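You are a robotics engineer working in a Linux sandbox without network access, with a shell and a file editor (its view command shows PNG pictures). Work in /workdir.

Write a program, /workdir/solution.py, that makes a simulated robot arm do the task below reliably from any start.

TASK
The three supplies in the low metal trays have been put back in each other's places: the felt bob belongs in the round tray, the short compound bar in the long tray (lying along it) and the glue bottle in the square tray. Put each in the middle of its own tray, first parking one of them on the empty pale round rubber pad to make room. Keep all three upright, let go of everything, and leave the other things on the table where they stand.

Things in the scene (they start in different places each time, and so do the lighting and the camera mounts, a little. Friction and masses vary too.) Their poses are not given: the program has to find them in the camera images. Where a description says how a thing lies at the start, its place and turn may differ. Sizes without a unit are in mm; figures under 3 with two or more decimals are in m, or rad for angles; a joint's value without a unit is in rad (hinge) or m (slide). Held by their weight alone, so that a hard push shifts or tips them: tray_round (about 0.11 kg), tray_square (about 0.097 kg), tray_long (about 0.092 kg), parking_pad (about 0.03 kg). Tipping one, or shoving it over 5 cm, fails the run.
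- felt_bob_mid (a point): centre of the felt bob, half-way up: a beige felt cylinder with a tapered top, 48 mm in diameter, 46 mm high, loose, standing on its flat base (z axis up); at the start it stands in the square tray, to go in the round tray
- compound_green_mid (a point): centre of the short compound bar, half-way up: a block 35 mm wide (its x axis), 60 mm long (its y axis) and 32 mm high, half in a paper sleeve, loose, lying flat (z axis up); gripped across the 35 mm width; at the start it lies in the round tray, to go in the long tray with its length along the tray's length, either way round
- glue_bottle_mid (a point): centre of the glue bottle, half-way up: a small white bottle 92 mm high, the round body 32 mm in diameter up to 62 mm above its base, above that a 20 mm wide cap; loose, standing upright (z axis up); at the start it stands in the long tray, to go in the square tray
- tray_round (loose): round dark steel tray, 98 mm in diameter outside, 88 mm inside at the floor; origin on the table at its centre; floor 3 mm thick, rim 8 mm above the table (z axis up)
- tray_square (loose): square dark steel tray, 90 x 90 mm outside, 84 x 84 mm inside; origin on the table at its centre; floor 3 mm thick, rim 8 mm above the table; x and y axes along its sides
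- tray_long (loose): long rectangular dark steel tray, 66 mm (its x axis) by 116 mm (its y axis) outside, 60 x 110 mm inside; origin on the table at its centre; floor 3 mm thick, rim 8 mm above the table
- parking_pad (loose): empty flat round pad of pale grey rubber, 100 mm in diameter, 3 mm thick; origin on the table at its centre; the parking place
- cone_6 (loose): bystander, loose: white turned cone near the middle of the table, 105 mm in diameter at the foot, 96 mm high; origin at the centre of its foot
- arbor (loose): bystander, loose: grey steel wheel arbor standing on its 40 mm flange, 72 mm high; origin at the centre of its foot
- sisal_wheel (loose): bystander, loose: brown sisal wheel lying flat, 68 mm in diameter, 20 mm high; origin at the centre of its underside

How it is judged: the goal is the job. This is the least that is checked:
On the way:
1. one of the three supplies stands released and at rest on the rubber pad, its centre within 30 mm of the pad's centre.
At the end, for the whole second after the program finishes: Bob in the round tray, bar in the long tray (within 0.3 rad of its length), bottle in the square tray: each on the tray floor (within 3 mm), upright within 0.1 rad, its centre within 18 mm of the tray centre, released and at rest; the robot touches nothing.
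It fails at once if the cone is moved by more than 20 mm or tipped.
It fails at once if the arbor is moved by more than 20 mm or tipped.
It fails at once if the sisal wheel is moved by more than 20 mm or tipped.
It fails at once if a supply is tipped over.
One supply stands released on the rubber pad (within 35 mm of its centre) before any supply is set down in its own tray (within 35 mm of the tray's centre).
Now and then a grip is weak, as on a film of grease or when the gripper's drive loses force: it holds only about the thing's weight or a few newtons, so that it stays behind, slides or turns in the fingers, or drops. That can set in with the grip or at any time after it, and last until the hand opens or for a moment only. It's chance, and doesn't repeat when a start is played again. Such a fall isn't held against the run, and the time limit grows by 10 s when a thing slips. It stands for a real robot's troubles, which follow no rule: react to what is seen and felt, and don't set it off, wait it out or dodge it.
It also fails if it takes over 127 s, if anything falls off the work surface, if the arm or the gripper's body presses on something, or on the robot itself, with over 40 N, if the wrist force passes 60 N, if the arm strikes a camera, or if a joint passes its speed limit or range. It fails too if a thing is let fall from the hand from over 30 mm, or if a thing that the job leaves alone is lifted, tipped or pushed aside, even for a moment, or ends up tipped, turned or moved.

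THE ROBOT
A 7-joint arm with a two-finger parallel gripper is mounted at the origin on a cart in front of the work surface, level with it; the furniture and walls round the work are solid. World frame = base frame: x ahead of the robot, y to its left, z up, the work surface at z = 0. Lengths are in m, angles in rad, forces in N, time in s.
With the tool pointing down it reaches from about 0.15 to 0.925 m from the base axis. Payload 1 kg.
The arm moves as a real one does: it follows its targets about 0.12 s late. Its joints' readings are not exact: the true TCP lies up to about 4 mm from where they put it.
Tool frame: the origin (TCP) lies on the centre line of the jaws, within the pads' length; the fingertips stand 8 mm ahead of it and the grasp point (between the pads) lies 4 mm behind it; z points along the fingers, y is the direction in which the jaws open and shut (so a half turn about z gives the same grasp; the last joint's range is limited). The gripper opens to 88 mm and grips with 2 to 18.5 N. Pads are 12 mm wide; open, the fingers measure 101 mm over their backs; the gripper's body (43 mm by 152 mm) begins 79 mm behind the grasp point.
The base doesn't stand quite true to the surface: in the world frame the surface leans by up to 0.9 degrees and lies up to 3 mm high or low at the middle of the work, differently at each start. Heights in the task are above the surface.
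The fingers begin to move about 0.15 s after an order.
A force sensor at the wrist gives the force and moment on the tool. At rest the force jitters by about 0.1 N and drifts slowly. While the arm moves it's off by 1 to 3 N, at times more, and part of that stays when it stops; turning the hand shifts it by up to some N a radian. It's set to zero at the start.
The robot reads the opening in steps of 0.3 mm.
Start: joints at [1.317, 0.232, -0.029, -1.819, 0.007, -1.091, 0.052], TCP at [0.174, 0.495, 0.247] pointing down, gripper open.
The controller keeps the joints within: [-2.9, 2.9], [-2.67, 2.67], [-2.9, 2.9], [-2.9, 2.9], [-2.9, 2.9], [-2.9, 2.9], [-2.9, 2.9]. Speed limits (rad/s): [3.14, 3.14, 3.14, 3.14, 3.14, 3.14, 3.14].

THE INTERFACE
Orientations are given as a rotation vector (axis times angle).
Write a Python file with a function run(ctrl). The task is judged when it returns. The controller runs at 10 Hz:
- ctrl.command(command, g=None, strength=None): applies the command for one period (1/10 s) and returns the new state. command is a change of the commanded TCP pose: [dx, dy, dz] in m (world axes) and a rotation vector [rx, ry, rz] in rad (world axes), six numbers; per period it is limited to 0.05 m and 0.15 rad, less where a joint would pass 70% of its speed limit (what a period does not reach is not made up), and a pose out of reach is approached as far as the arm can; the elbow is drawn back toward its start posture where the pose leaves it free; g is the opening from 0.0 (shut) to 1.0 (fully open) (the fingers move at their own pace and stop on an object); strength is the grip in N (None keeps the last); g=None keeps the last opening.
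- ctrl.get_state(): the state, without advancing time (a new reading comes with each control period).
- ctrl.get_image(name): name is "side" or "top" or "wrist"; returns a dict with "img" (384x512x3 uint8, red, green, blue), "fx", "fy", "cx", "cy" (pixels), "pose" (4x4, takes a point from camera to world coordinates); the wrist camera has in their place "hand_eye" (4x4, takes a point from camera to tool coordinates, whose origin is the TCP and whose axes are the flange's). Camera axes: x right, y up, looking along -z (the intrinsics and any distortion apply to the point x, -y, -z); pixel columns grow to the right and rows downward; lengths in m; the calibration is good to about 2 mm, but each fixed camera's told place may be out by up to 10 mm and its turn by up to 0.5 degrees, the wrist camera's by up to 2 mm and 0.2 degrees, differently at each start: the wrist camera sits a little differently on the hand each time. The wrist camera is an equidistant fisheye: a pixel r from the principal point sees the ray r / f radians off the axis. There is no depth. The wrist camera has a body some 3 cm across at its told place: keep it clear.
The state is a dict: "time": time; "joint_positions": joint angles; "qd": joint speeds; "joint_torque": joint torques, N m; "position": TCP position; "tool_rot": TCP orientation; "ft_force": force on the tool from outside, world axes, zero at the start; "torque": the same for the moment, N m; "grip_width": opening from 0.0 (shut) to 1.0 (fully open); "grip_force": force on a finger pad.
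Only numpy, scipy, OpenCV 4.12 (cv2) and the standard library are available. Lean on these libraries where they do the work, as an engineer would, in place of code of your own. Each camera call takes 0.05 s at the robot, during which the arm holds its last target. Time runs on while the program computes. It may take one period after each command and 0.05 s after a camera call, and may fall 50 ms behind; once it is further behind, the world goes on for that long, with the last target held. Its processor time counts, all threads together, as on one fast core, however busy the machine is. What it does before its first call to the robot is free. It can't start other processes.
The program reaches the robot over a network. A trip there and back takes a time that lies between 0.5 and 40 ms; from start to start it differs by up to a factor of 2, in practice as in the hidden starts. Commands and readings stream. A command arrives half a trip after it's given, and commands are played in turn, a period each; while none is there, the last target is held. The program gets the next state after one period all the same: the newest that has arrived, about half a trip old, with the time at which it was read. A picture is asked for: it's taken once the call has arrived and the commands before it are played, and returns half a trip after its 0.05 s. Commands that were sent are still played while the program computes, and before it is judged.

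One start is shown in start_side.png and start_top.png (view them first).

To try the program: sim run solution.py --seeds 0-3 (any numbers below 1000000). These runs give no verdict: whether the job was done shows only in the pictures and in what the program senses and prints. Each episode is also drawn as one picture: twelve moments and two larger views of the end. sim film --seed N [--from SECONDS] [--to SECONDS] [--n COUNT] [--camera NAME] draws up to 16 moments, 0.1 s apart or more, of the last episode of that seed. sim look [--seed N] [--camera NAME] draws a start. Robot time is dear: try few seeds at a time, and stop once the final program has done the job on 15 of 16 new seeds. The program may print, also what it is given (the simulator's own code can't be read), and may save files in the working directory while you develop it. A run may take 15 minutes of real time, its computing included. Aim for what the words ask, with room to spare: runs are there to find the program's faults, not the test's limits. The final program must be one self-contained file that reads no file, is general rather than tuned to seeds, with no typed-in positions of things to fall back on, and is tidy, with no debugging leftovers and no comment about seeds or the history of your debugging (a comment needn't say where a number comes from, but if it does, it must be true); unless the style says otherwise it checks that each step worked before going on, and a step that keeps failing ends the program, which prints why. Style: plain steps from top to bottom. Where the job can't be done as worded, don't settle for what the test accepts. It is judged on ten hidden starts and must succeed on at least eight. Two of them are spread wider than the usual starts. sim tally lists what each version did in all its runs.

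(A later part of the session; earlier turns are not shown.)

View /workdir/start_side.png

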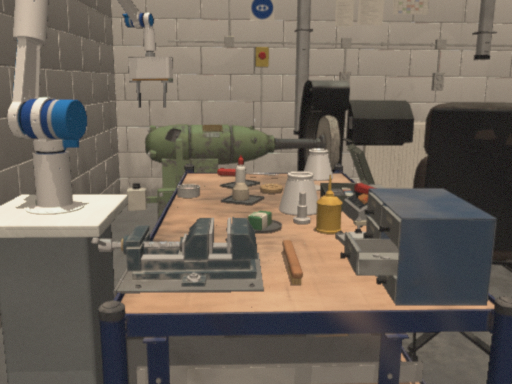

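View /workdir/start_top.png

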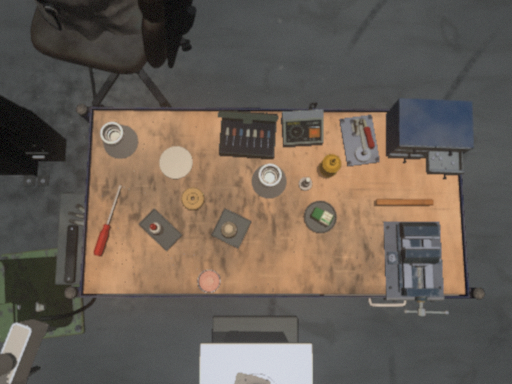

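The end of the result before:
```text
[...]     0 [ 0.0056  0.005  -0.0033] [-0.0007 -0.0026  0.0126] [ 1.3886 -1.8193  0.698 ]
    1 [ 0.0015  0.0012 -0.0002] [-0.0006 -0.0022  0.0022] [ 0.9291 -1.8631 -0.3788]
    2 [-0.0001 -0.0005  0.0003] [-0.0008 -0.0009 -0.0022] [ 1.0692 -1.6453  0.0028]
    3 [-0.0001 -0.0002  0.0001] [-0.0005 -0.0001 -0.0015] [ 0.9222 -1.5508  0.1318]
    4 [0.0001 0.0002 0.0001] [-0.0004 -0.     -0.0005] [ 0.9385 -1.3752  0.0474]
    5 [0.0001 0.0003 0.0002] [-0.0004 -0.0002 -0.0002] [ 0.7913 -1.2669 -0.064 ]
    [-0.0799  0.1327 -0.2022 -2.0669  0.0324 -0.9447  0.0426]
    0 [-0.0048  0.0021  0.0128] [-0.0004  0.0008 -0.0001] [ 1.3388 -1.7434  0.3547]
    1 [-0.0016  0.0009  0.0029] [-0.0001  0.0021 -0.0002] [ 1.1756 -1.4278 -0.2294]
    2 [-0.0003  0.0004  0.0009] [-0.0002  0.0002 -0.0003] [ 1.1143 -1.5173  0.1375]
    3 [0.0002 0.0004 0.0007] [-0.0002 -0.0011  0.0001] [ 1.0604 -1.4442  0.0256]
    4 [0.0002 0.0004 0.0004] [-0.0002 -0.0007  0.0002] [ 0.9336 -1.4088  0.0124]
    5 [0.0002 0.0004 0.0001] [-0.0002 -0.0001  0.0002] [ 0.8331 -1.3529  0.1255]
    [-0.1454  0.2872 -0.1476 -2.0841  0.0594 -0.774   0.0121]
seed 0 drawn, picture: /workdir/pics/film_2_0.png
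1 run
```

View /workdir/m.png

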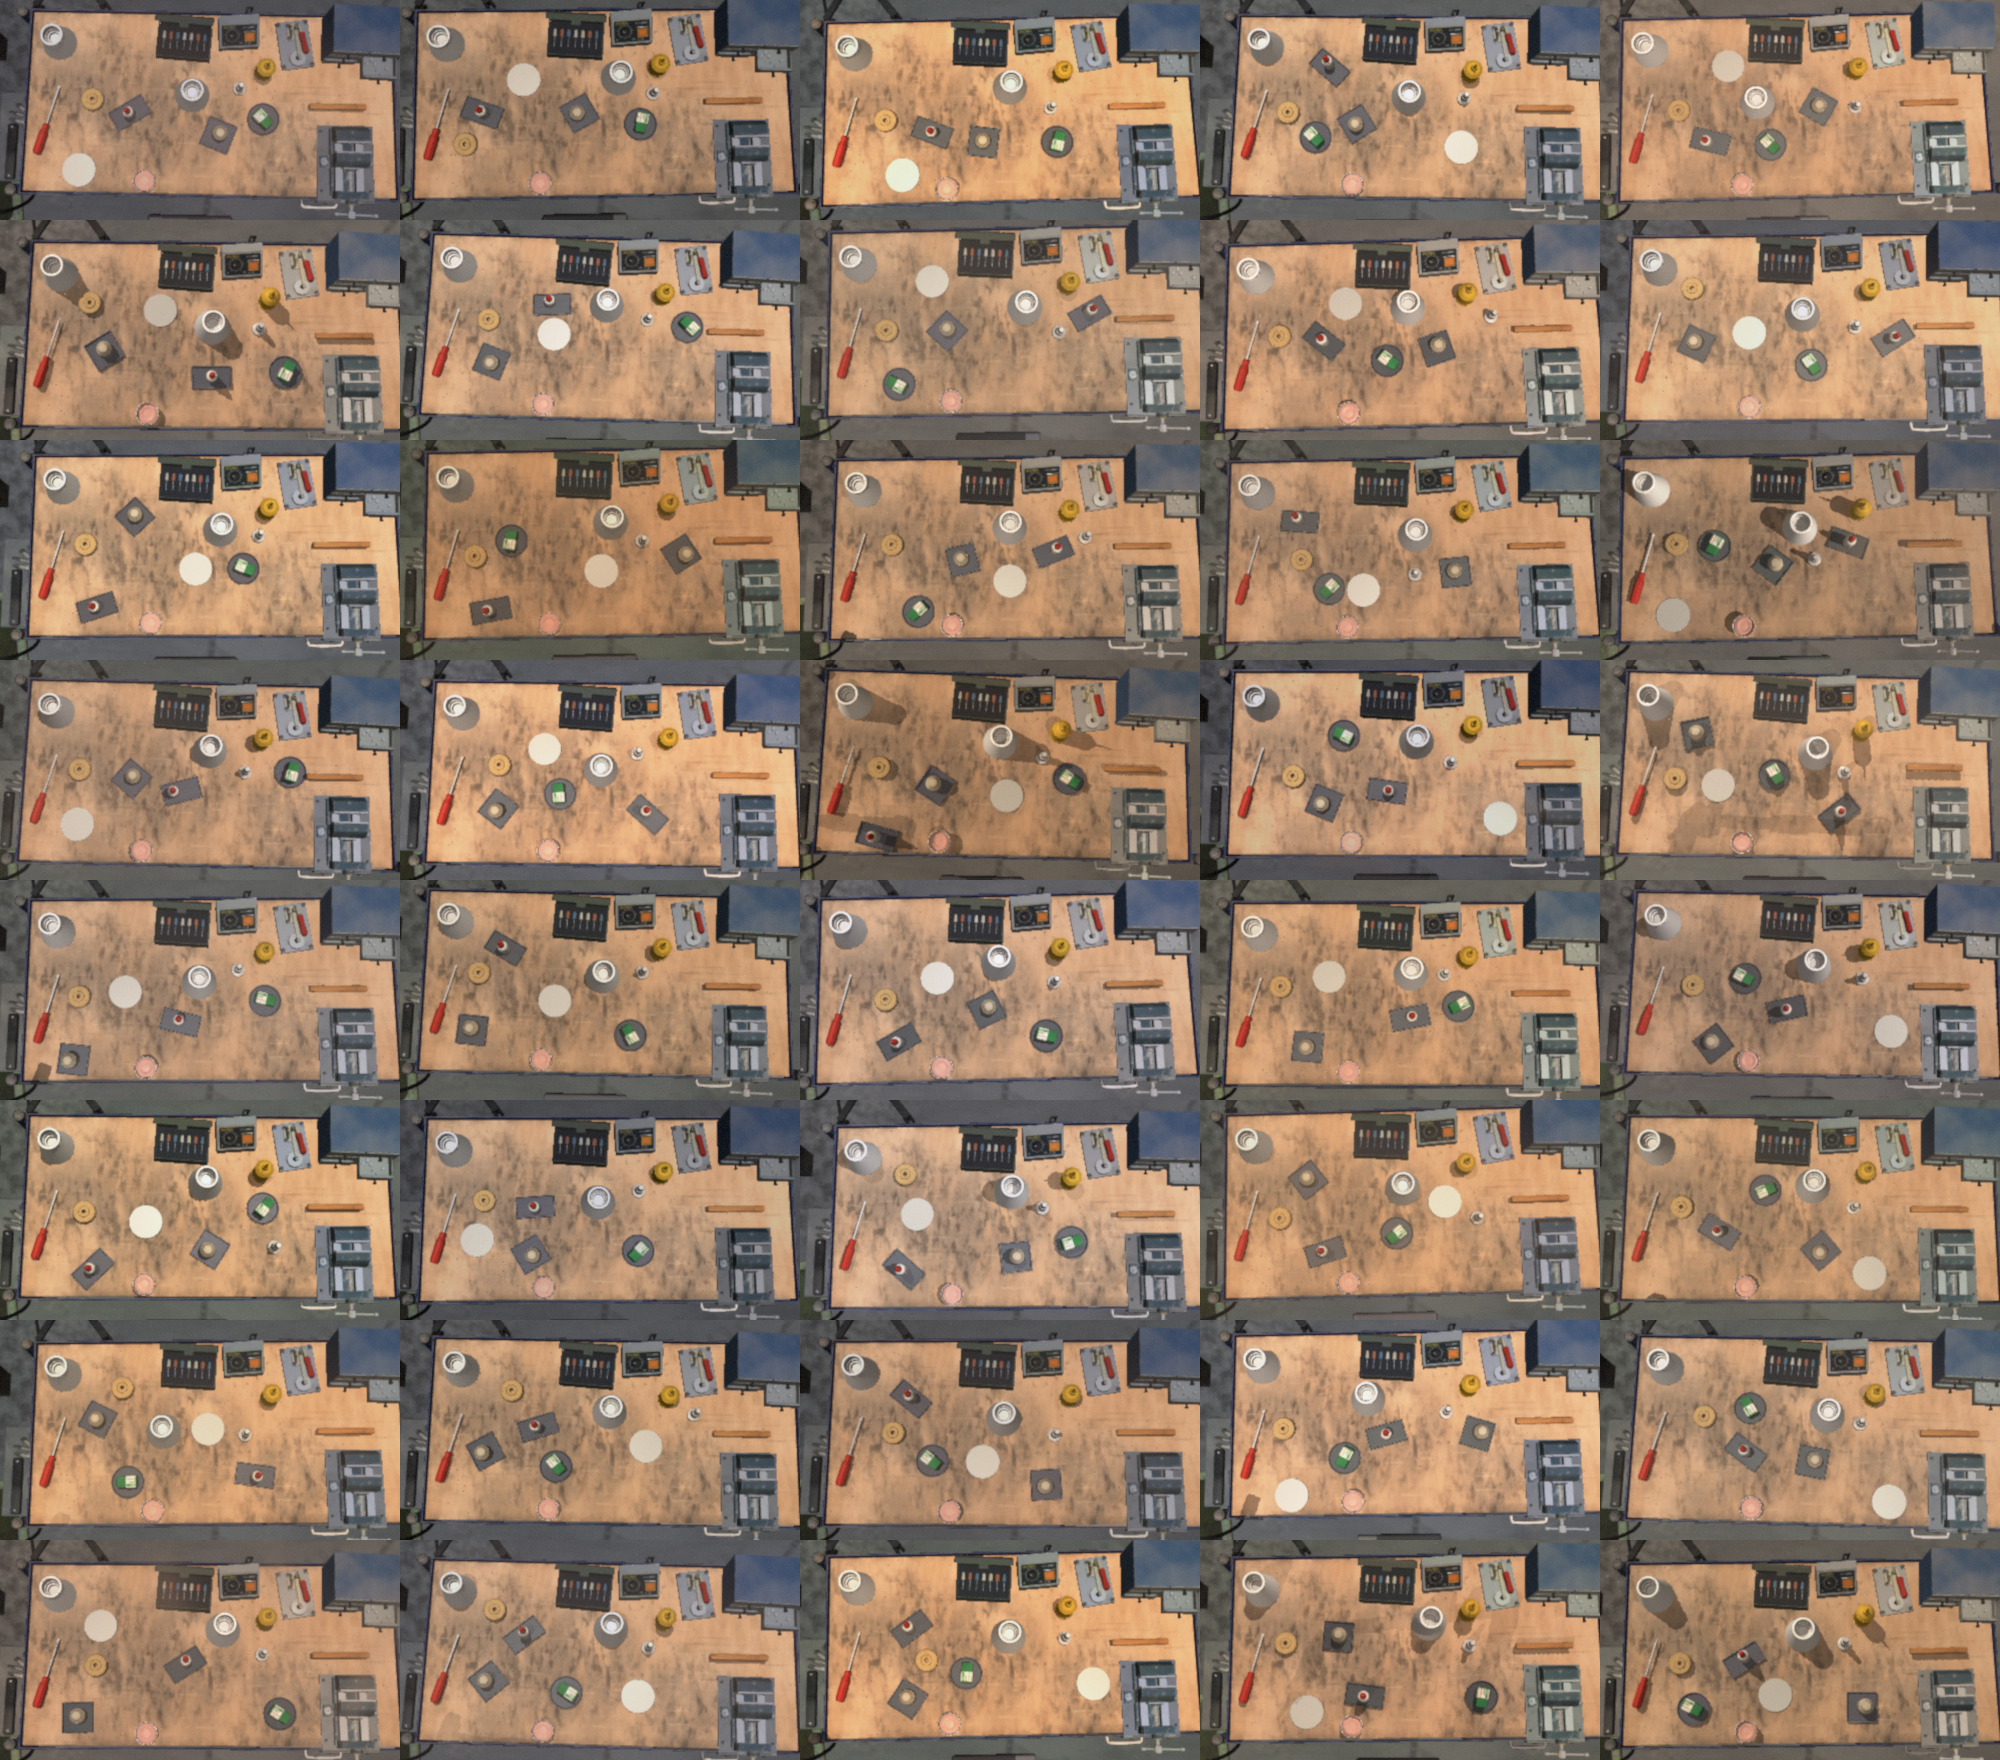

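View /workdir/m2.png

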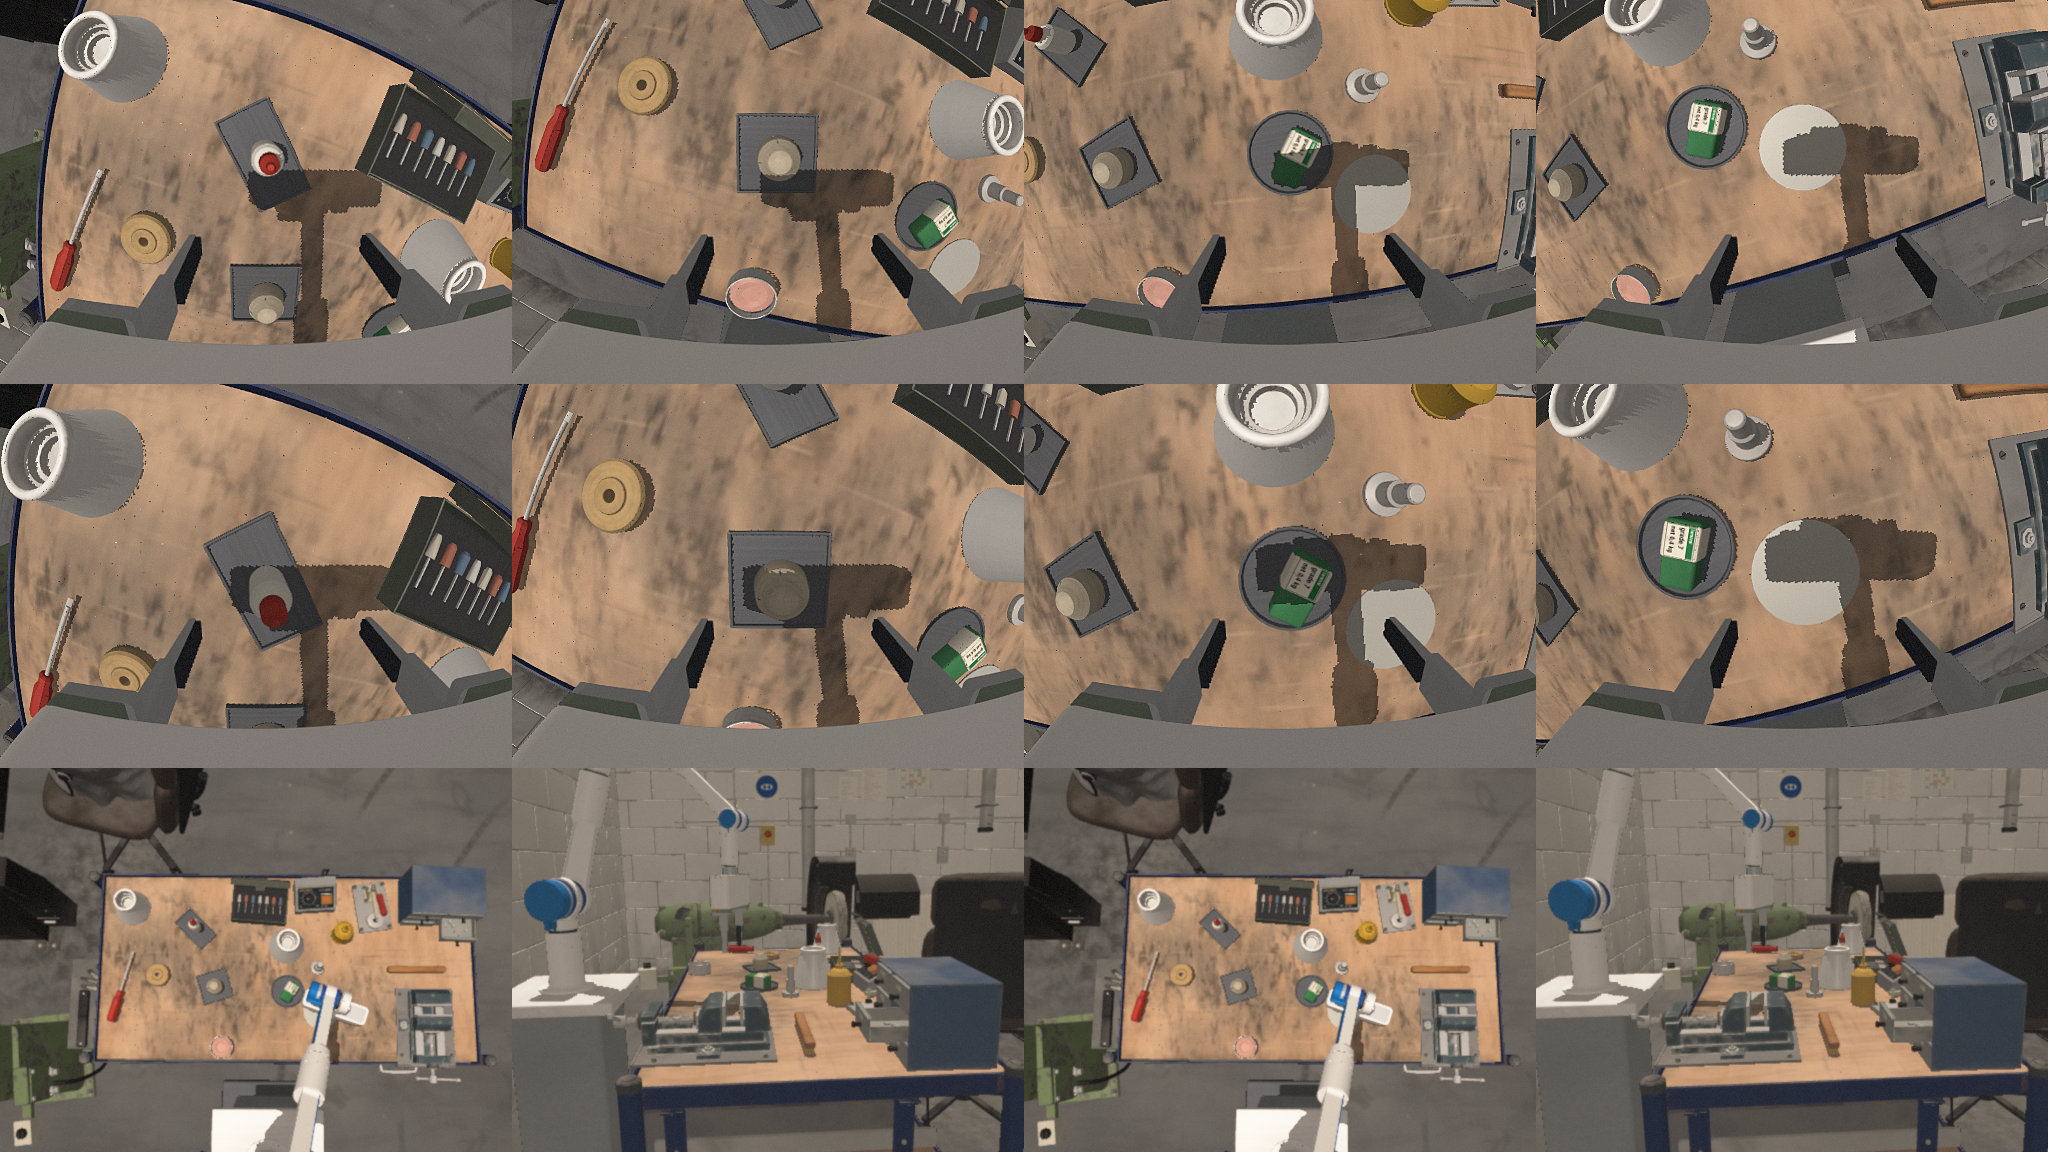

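```bash
cd /workdir; python3 -c "
import cv2,numpy as np,pickle
s,l=pickle.load(open('d/p1.pkl','rb'))
c=[i[0]['img'][...,::-1] for i in s]
def z(im,u,v): return cv2.resize(im[v-70:v+70,u-70:u+70],None,fx=3.4,fy=3.4,interpolation=cv2.INTER_CUBIC)
a=[z(c[1],262,200),z(c[3],268,200),z(c[5],268,195),z(c[7],268,190)]
b=[z(c[0],262,155),z(c[2],268,155),z(c[7],150,160),z(c[5],70,200)]
def ch(im):
    f=np.log(im.astype('f4')+6); 
    return np.clip(128+250*(f-f.mean(2,keepdims=True)),0,255).astype('u1')
a=np.hstack(a);b=np.hstack(b)
cv2.imwrite('m2.png',np.vstack([a,ch(a),b,ch(b)]))
cv2.imwrite('m.png',cv2.resize(c[9][120:330,140:500],None,fx=4,fy=4,interpolation=cv2.INTER_CUBIC))
"
```

View /workdir/m2.png

View /workdir/m.png

View /workdir/pics/film_2_0.png

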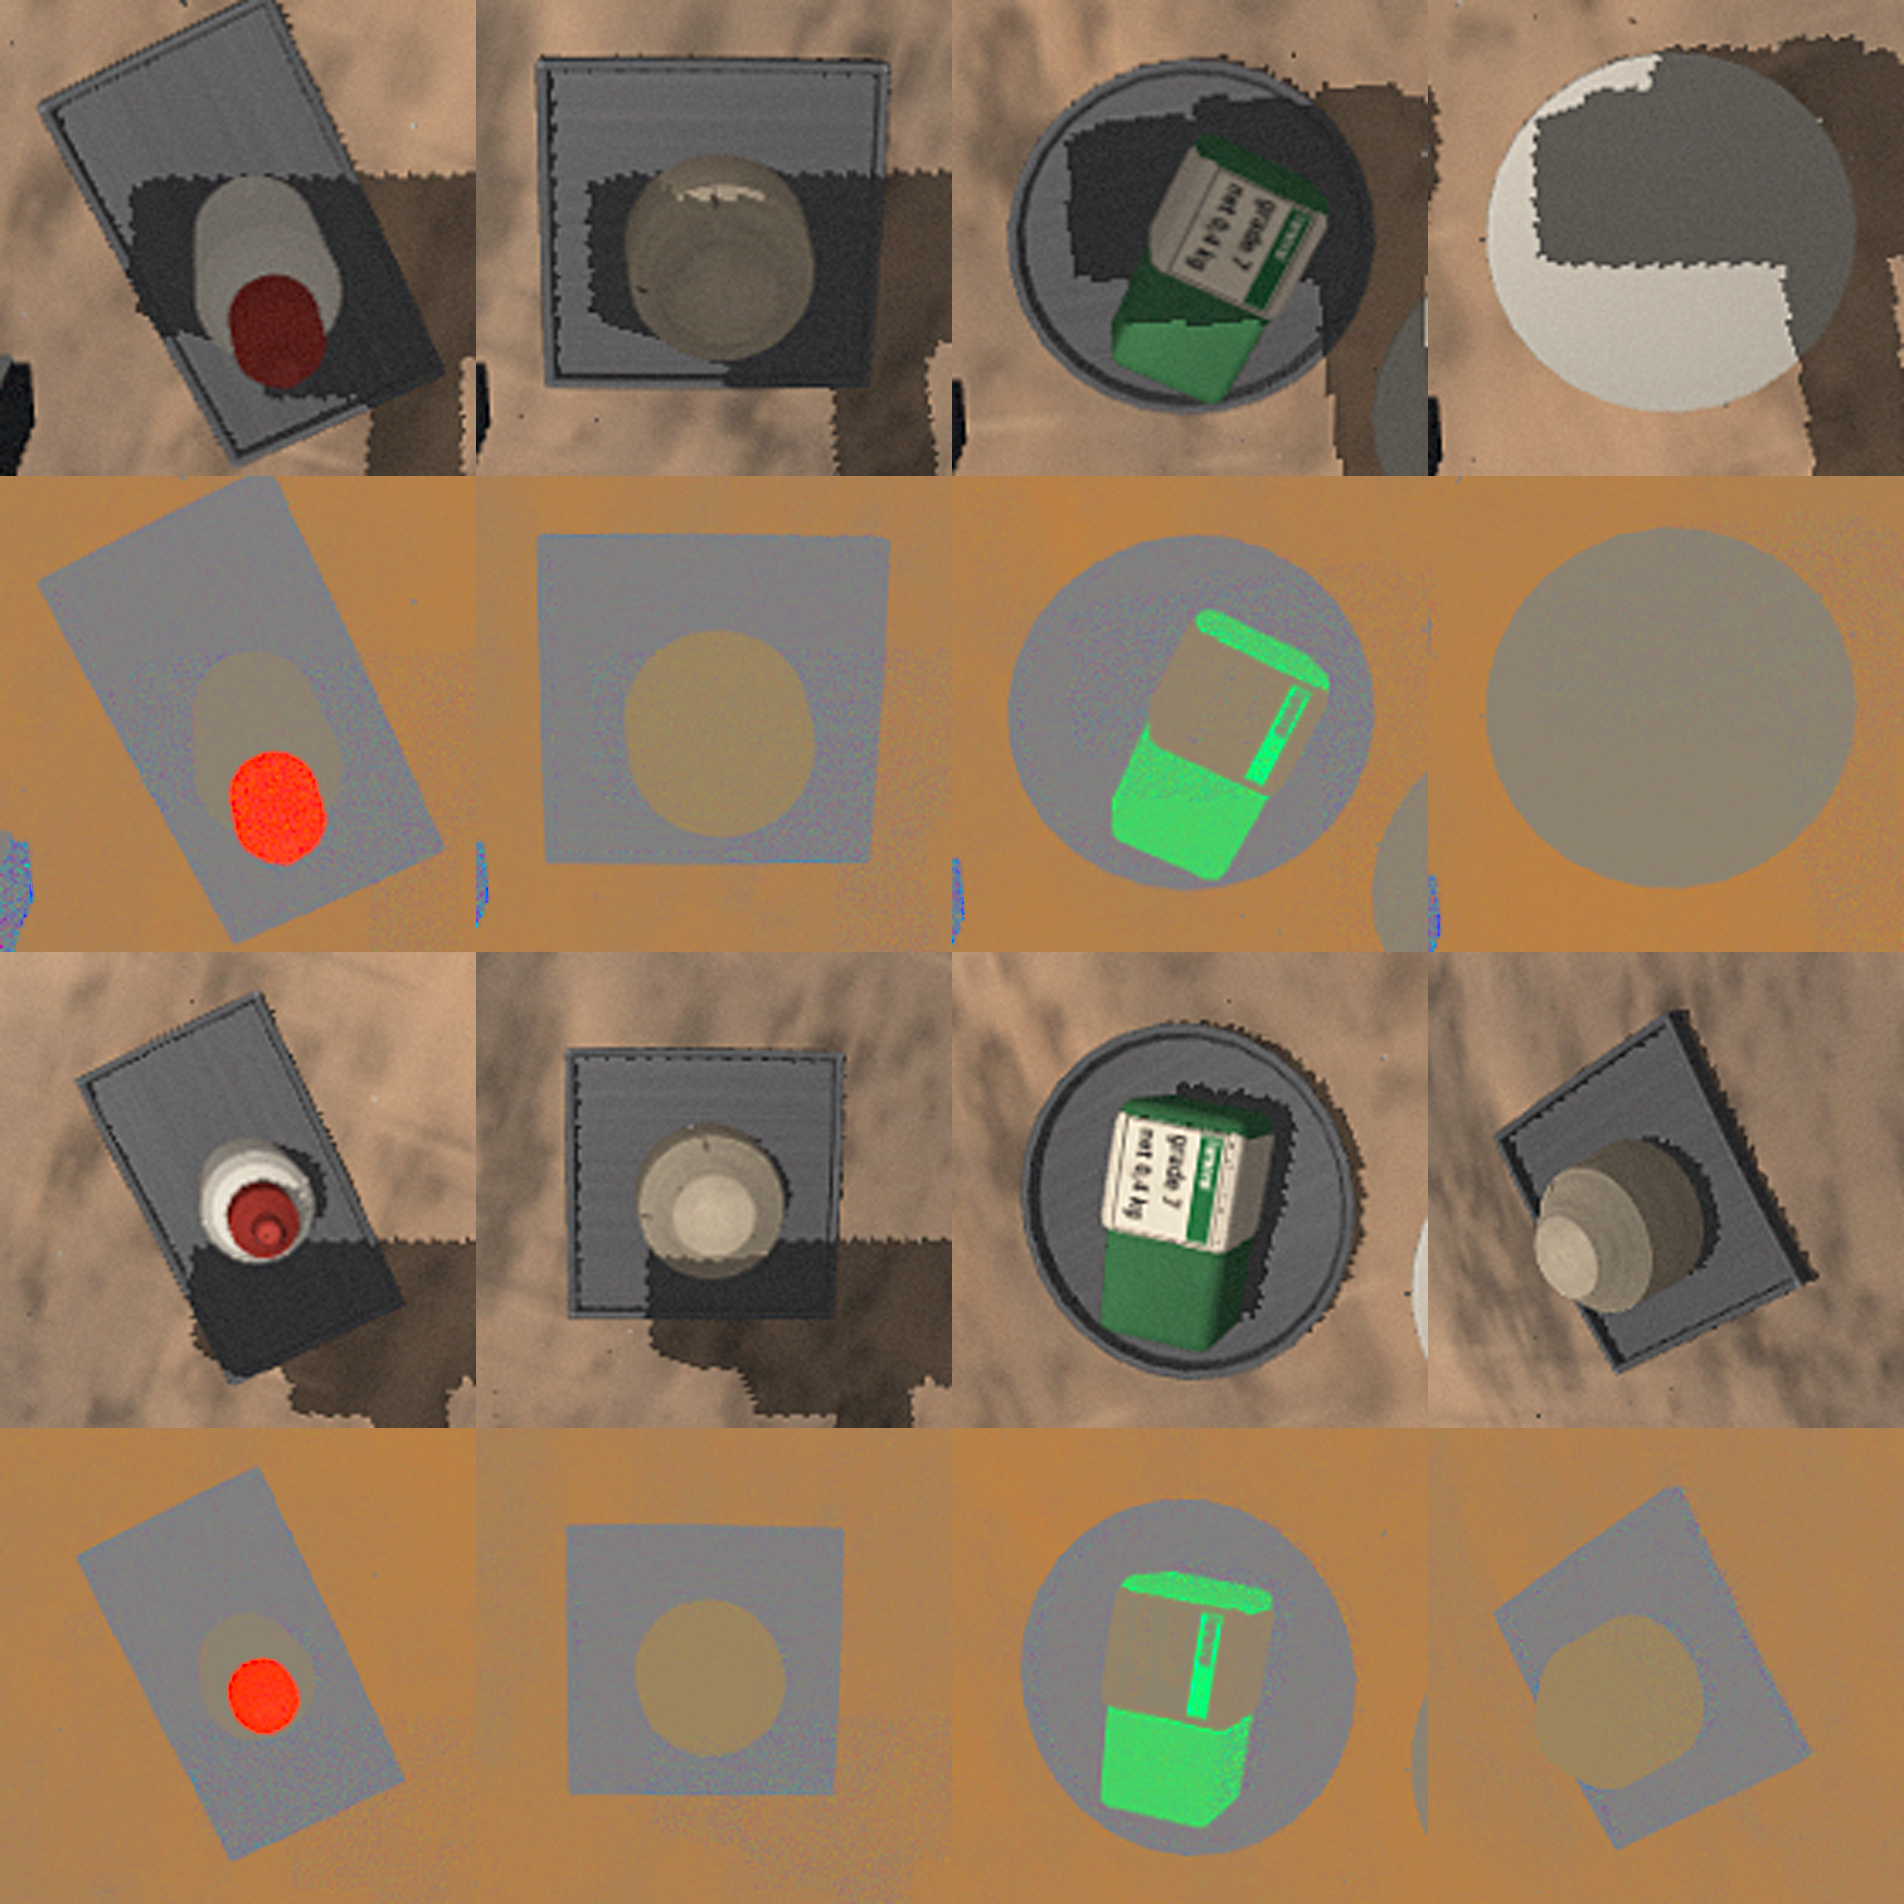

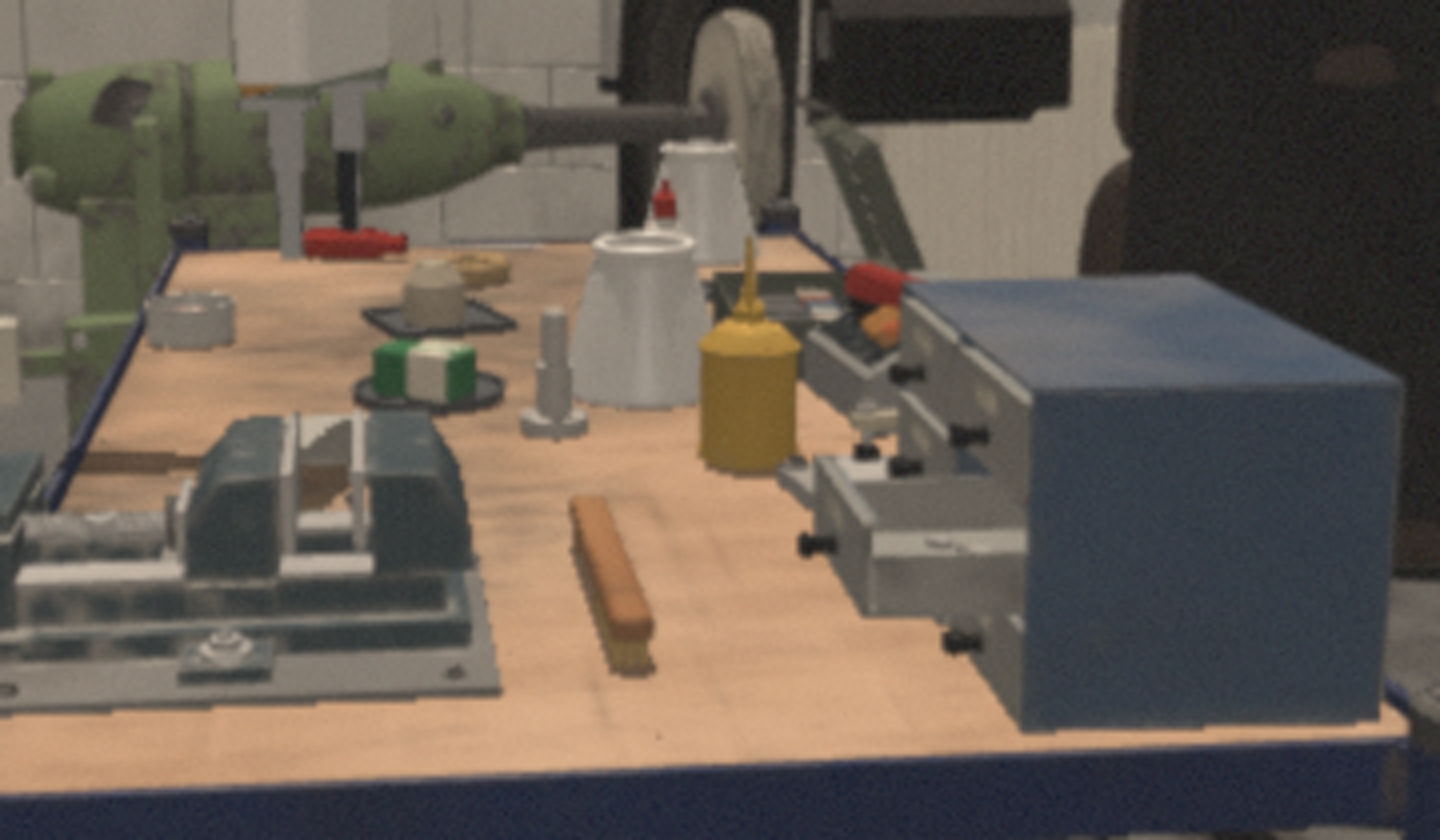

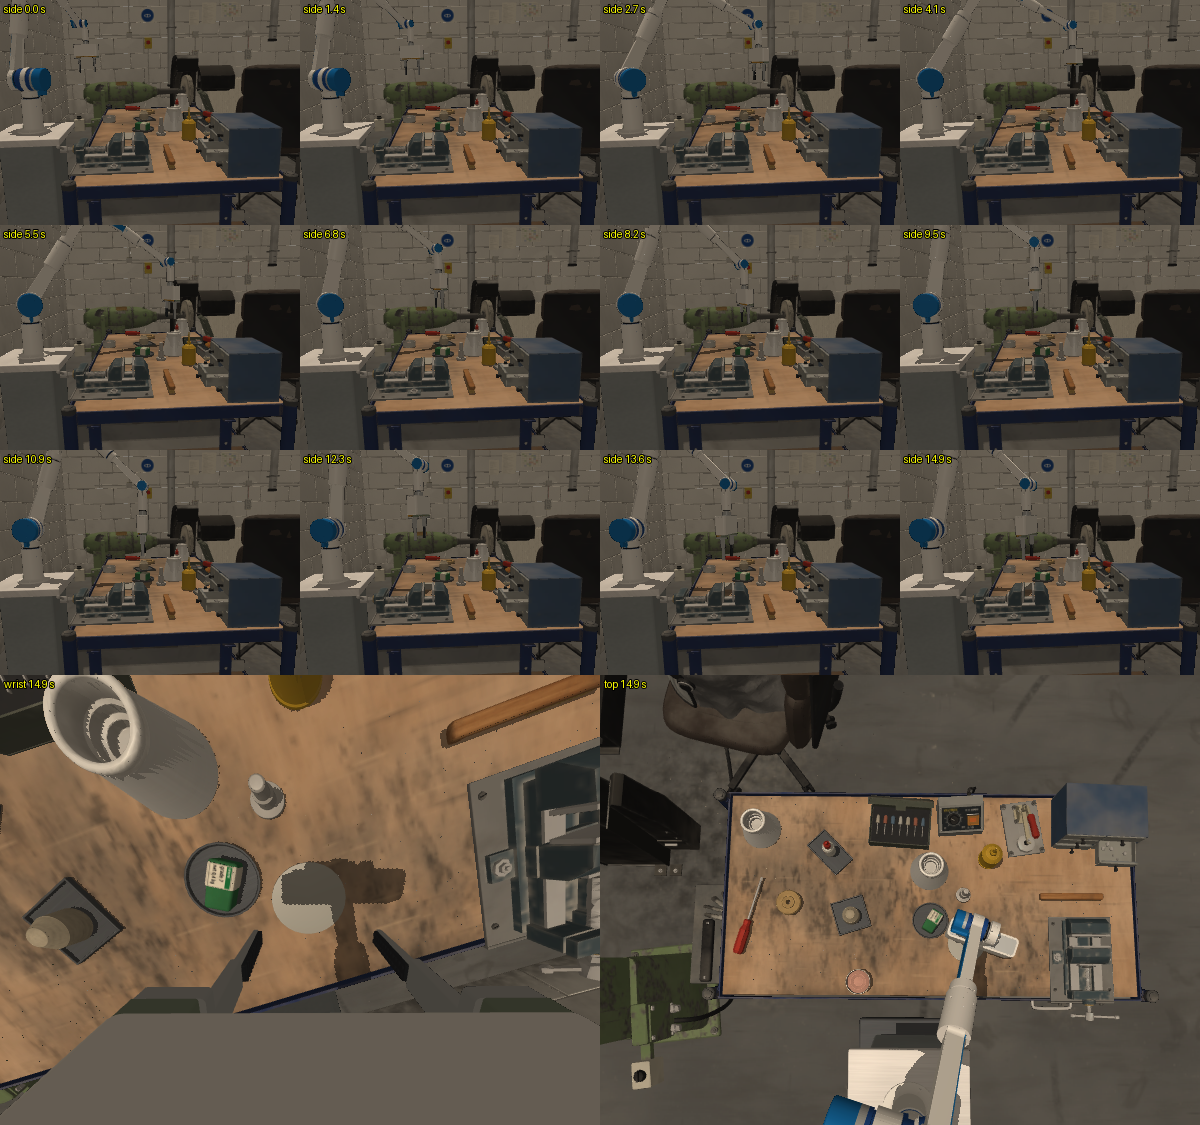

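```bash
cd /workdir; cat > t1.py <<'E'
import cv2,numpy as np,pickle
s,l=pickle.load(open('d/p1.pkl','rb'))
def ch(im):
    f=np.log(im.astype('f4')+4); return np.stack([f[...,0]-f[...,1],f[...,1]-f[...,2]],-1)
for nm,k,u,v in [('wood',3,330,120),('stain',3,200,230),('woodshadow',3,360,200),('tray',3,250,165),('trayshadow',3,305,225),('bob',3,268,210),('bob lit',2,268,160),('bottle',1,262,192),('cap',1,273,228),('green',5,262,222),('sleeve',7,138,150),('pad',7,250,220),('padsh',7,260,170),('sisal',3,120,110),('cone',5,250,90),('body',5,250,365),('finger',5,170,290)]:
    p=s[k][0]['img'][v-2:v+3,u-2:u+3]; c=ch(p).reshape(-1,2);print(nm,p.mean((0,1)).round(),c.mean(0).round(3),c.std(0).round(3))
out=[]
for i in (0,2,4,8,11,17,20,23,25,36,44,45):
    im=cv2.imread(f'tops/{i}.png')[90:310,70:470,::-1]
    c=ch(cv2.GaussianBlur(im,(0,0),0.7));w=np.median(c[c.sum(-1)>0.35],0);print(i,w)
    d=c-w; e=w/np.linalg.norm(w)
    a=d@e; b=d@[-e[1],e[0]]
    v=np.clip(np.stack([128+a*300,128+b*900,128-b*900+0*a],-1),0,255).astype('u1')
    out.append(cv2.resize(v,None,fx=1.6,fy=1.6))
cv2.imwrite('m.png',np.vstack([np.hstack(out[k:k+3]) for k in range(0,12,3)]))
E
python3 t1.py
```

View /workdir/m.png

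```text
wood [150. 124. 102.] [0.184 0.195] [0.013 0.016]
stain [155. 128. 105.] [0.183 0.192] [0.015 0.014]
woodshadow [77. 65. 54.] [0.157 0.174] [0.023 0.041]
tray [101.  99. 100.] [ 0.011 -0.009] [0.02  0.017]
trayshadow [47. 47. 47.] [ 0.002 -0.004] [0.044 0.054]
bob [100.  90.  78.] [0.093 0.143] [0.019 0.021]
bob lit [194. 176. 150.] [0.098 0.157] [0.012 0.008]
bottle [111. 106.  99.] [0.039 0.069] [0.013 0.016]
cap [88. 31. 27.] [0.988 0.111] [0.123 0.094]
green [ 66. 121.  77.] [-0.577  0.443] [0.033 0.02 ]
sleeve [207. 197. 177.] [0.055 0.095] [0.02  0.039]
pad [189. 181. 167.] [0.042 0.078] [0.008 0.009]
padsh [92. 89. 83.] [0.031 0.068] [0.02 0.02]
sisal [192. 155. 107.] [0.207 0.358] [0.01  0.013]
cone [134. 129. 123.] [0.042 0.042] [0.016 0.015]
body [119. 114. 109.] [0.045 0.038] [0.016 0.011]
finger [82. 82. 80.] [0.006 0.018] [0.022 0.018]
0 [0.23607731 0.2523427 ]
2 [0.24756193 0.27193356]
4 [0.23180151 0.27087498]
8 [0.2695632  0.32947922]
11 [0.24512243 0.24956274]
17 [0.28963327 0.32277346]
20 [0.23519182 0.2523427 ]
23 [0.27264404 0.30058575]
25 [0.24633598 0.2608838 ]
36 [0.2597084  0.29980326]
44 [0.26617575 0.27625322]
45 [0.24544954 0.2789483 ]
```

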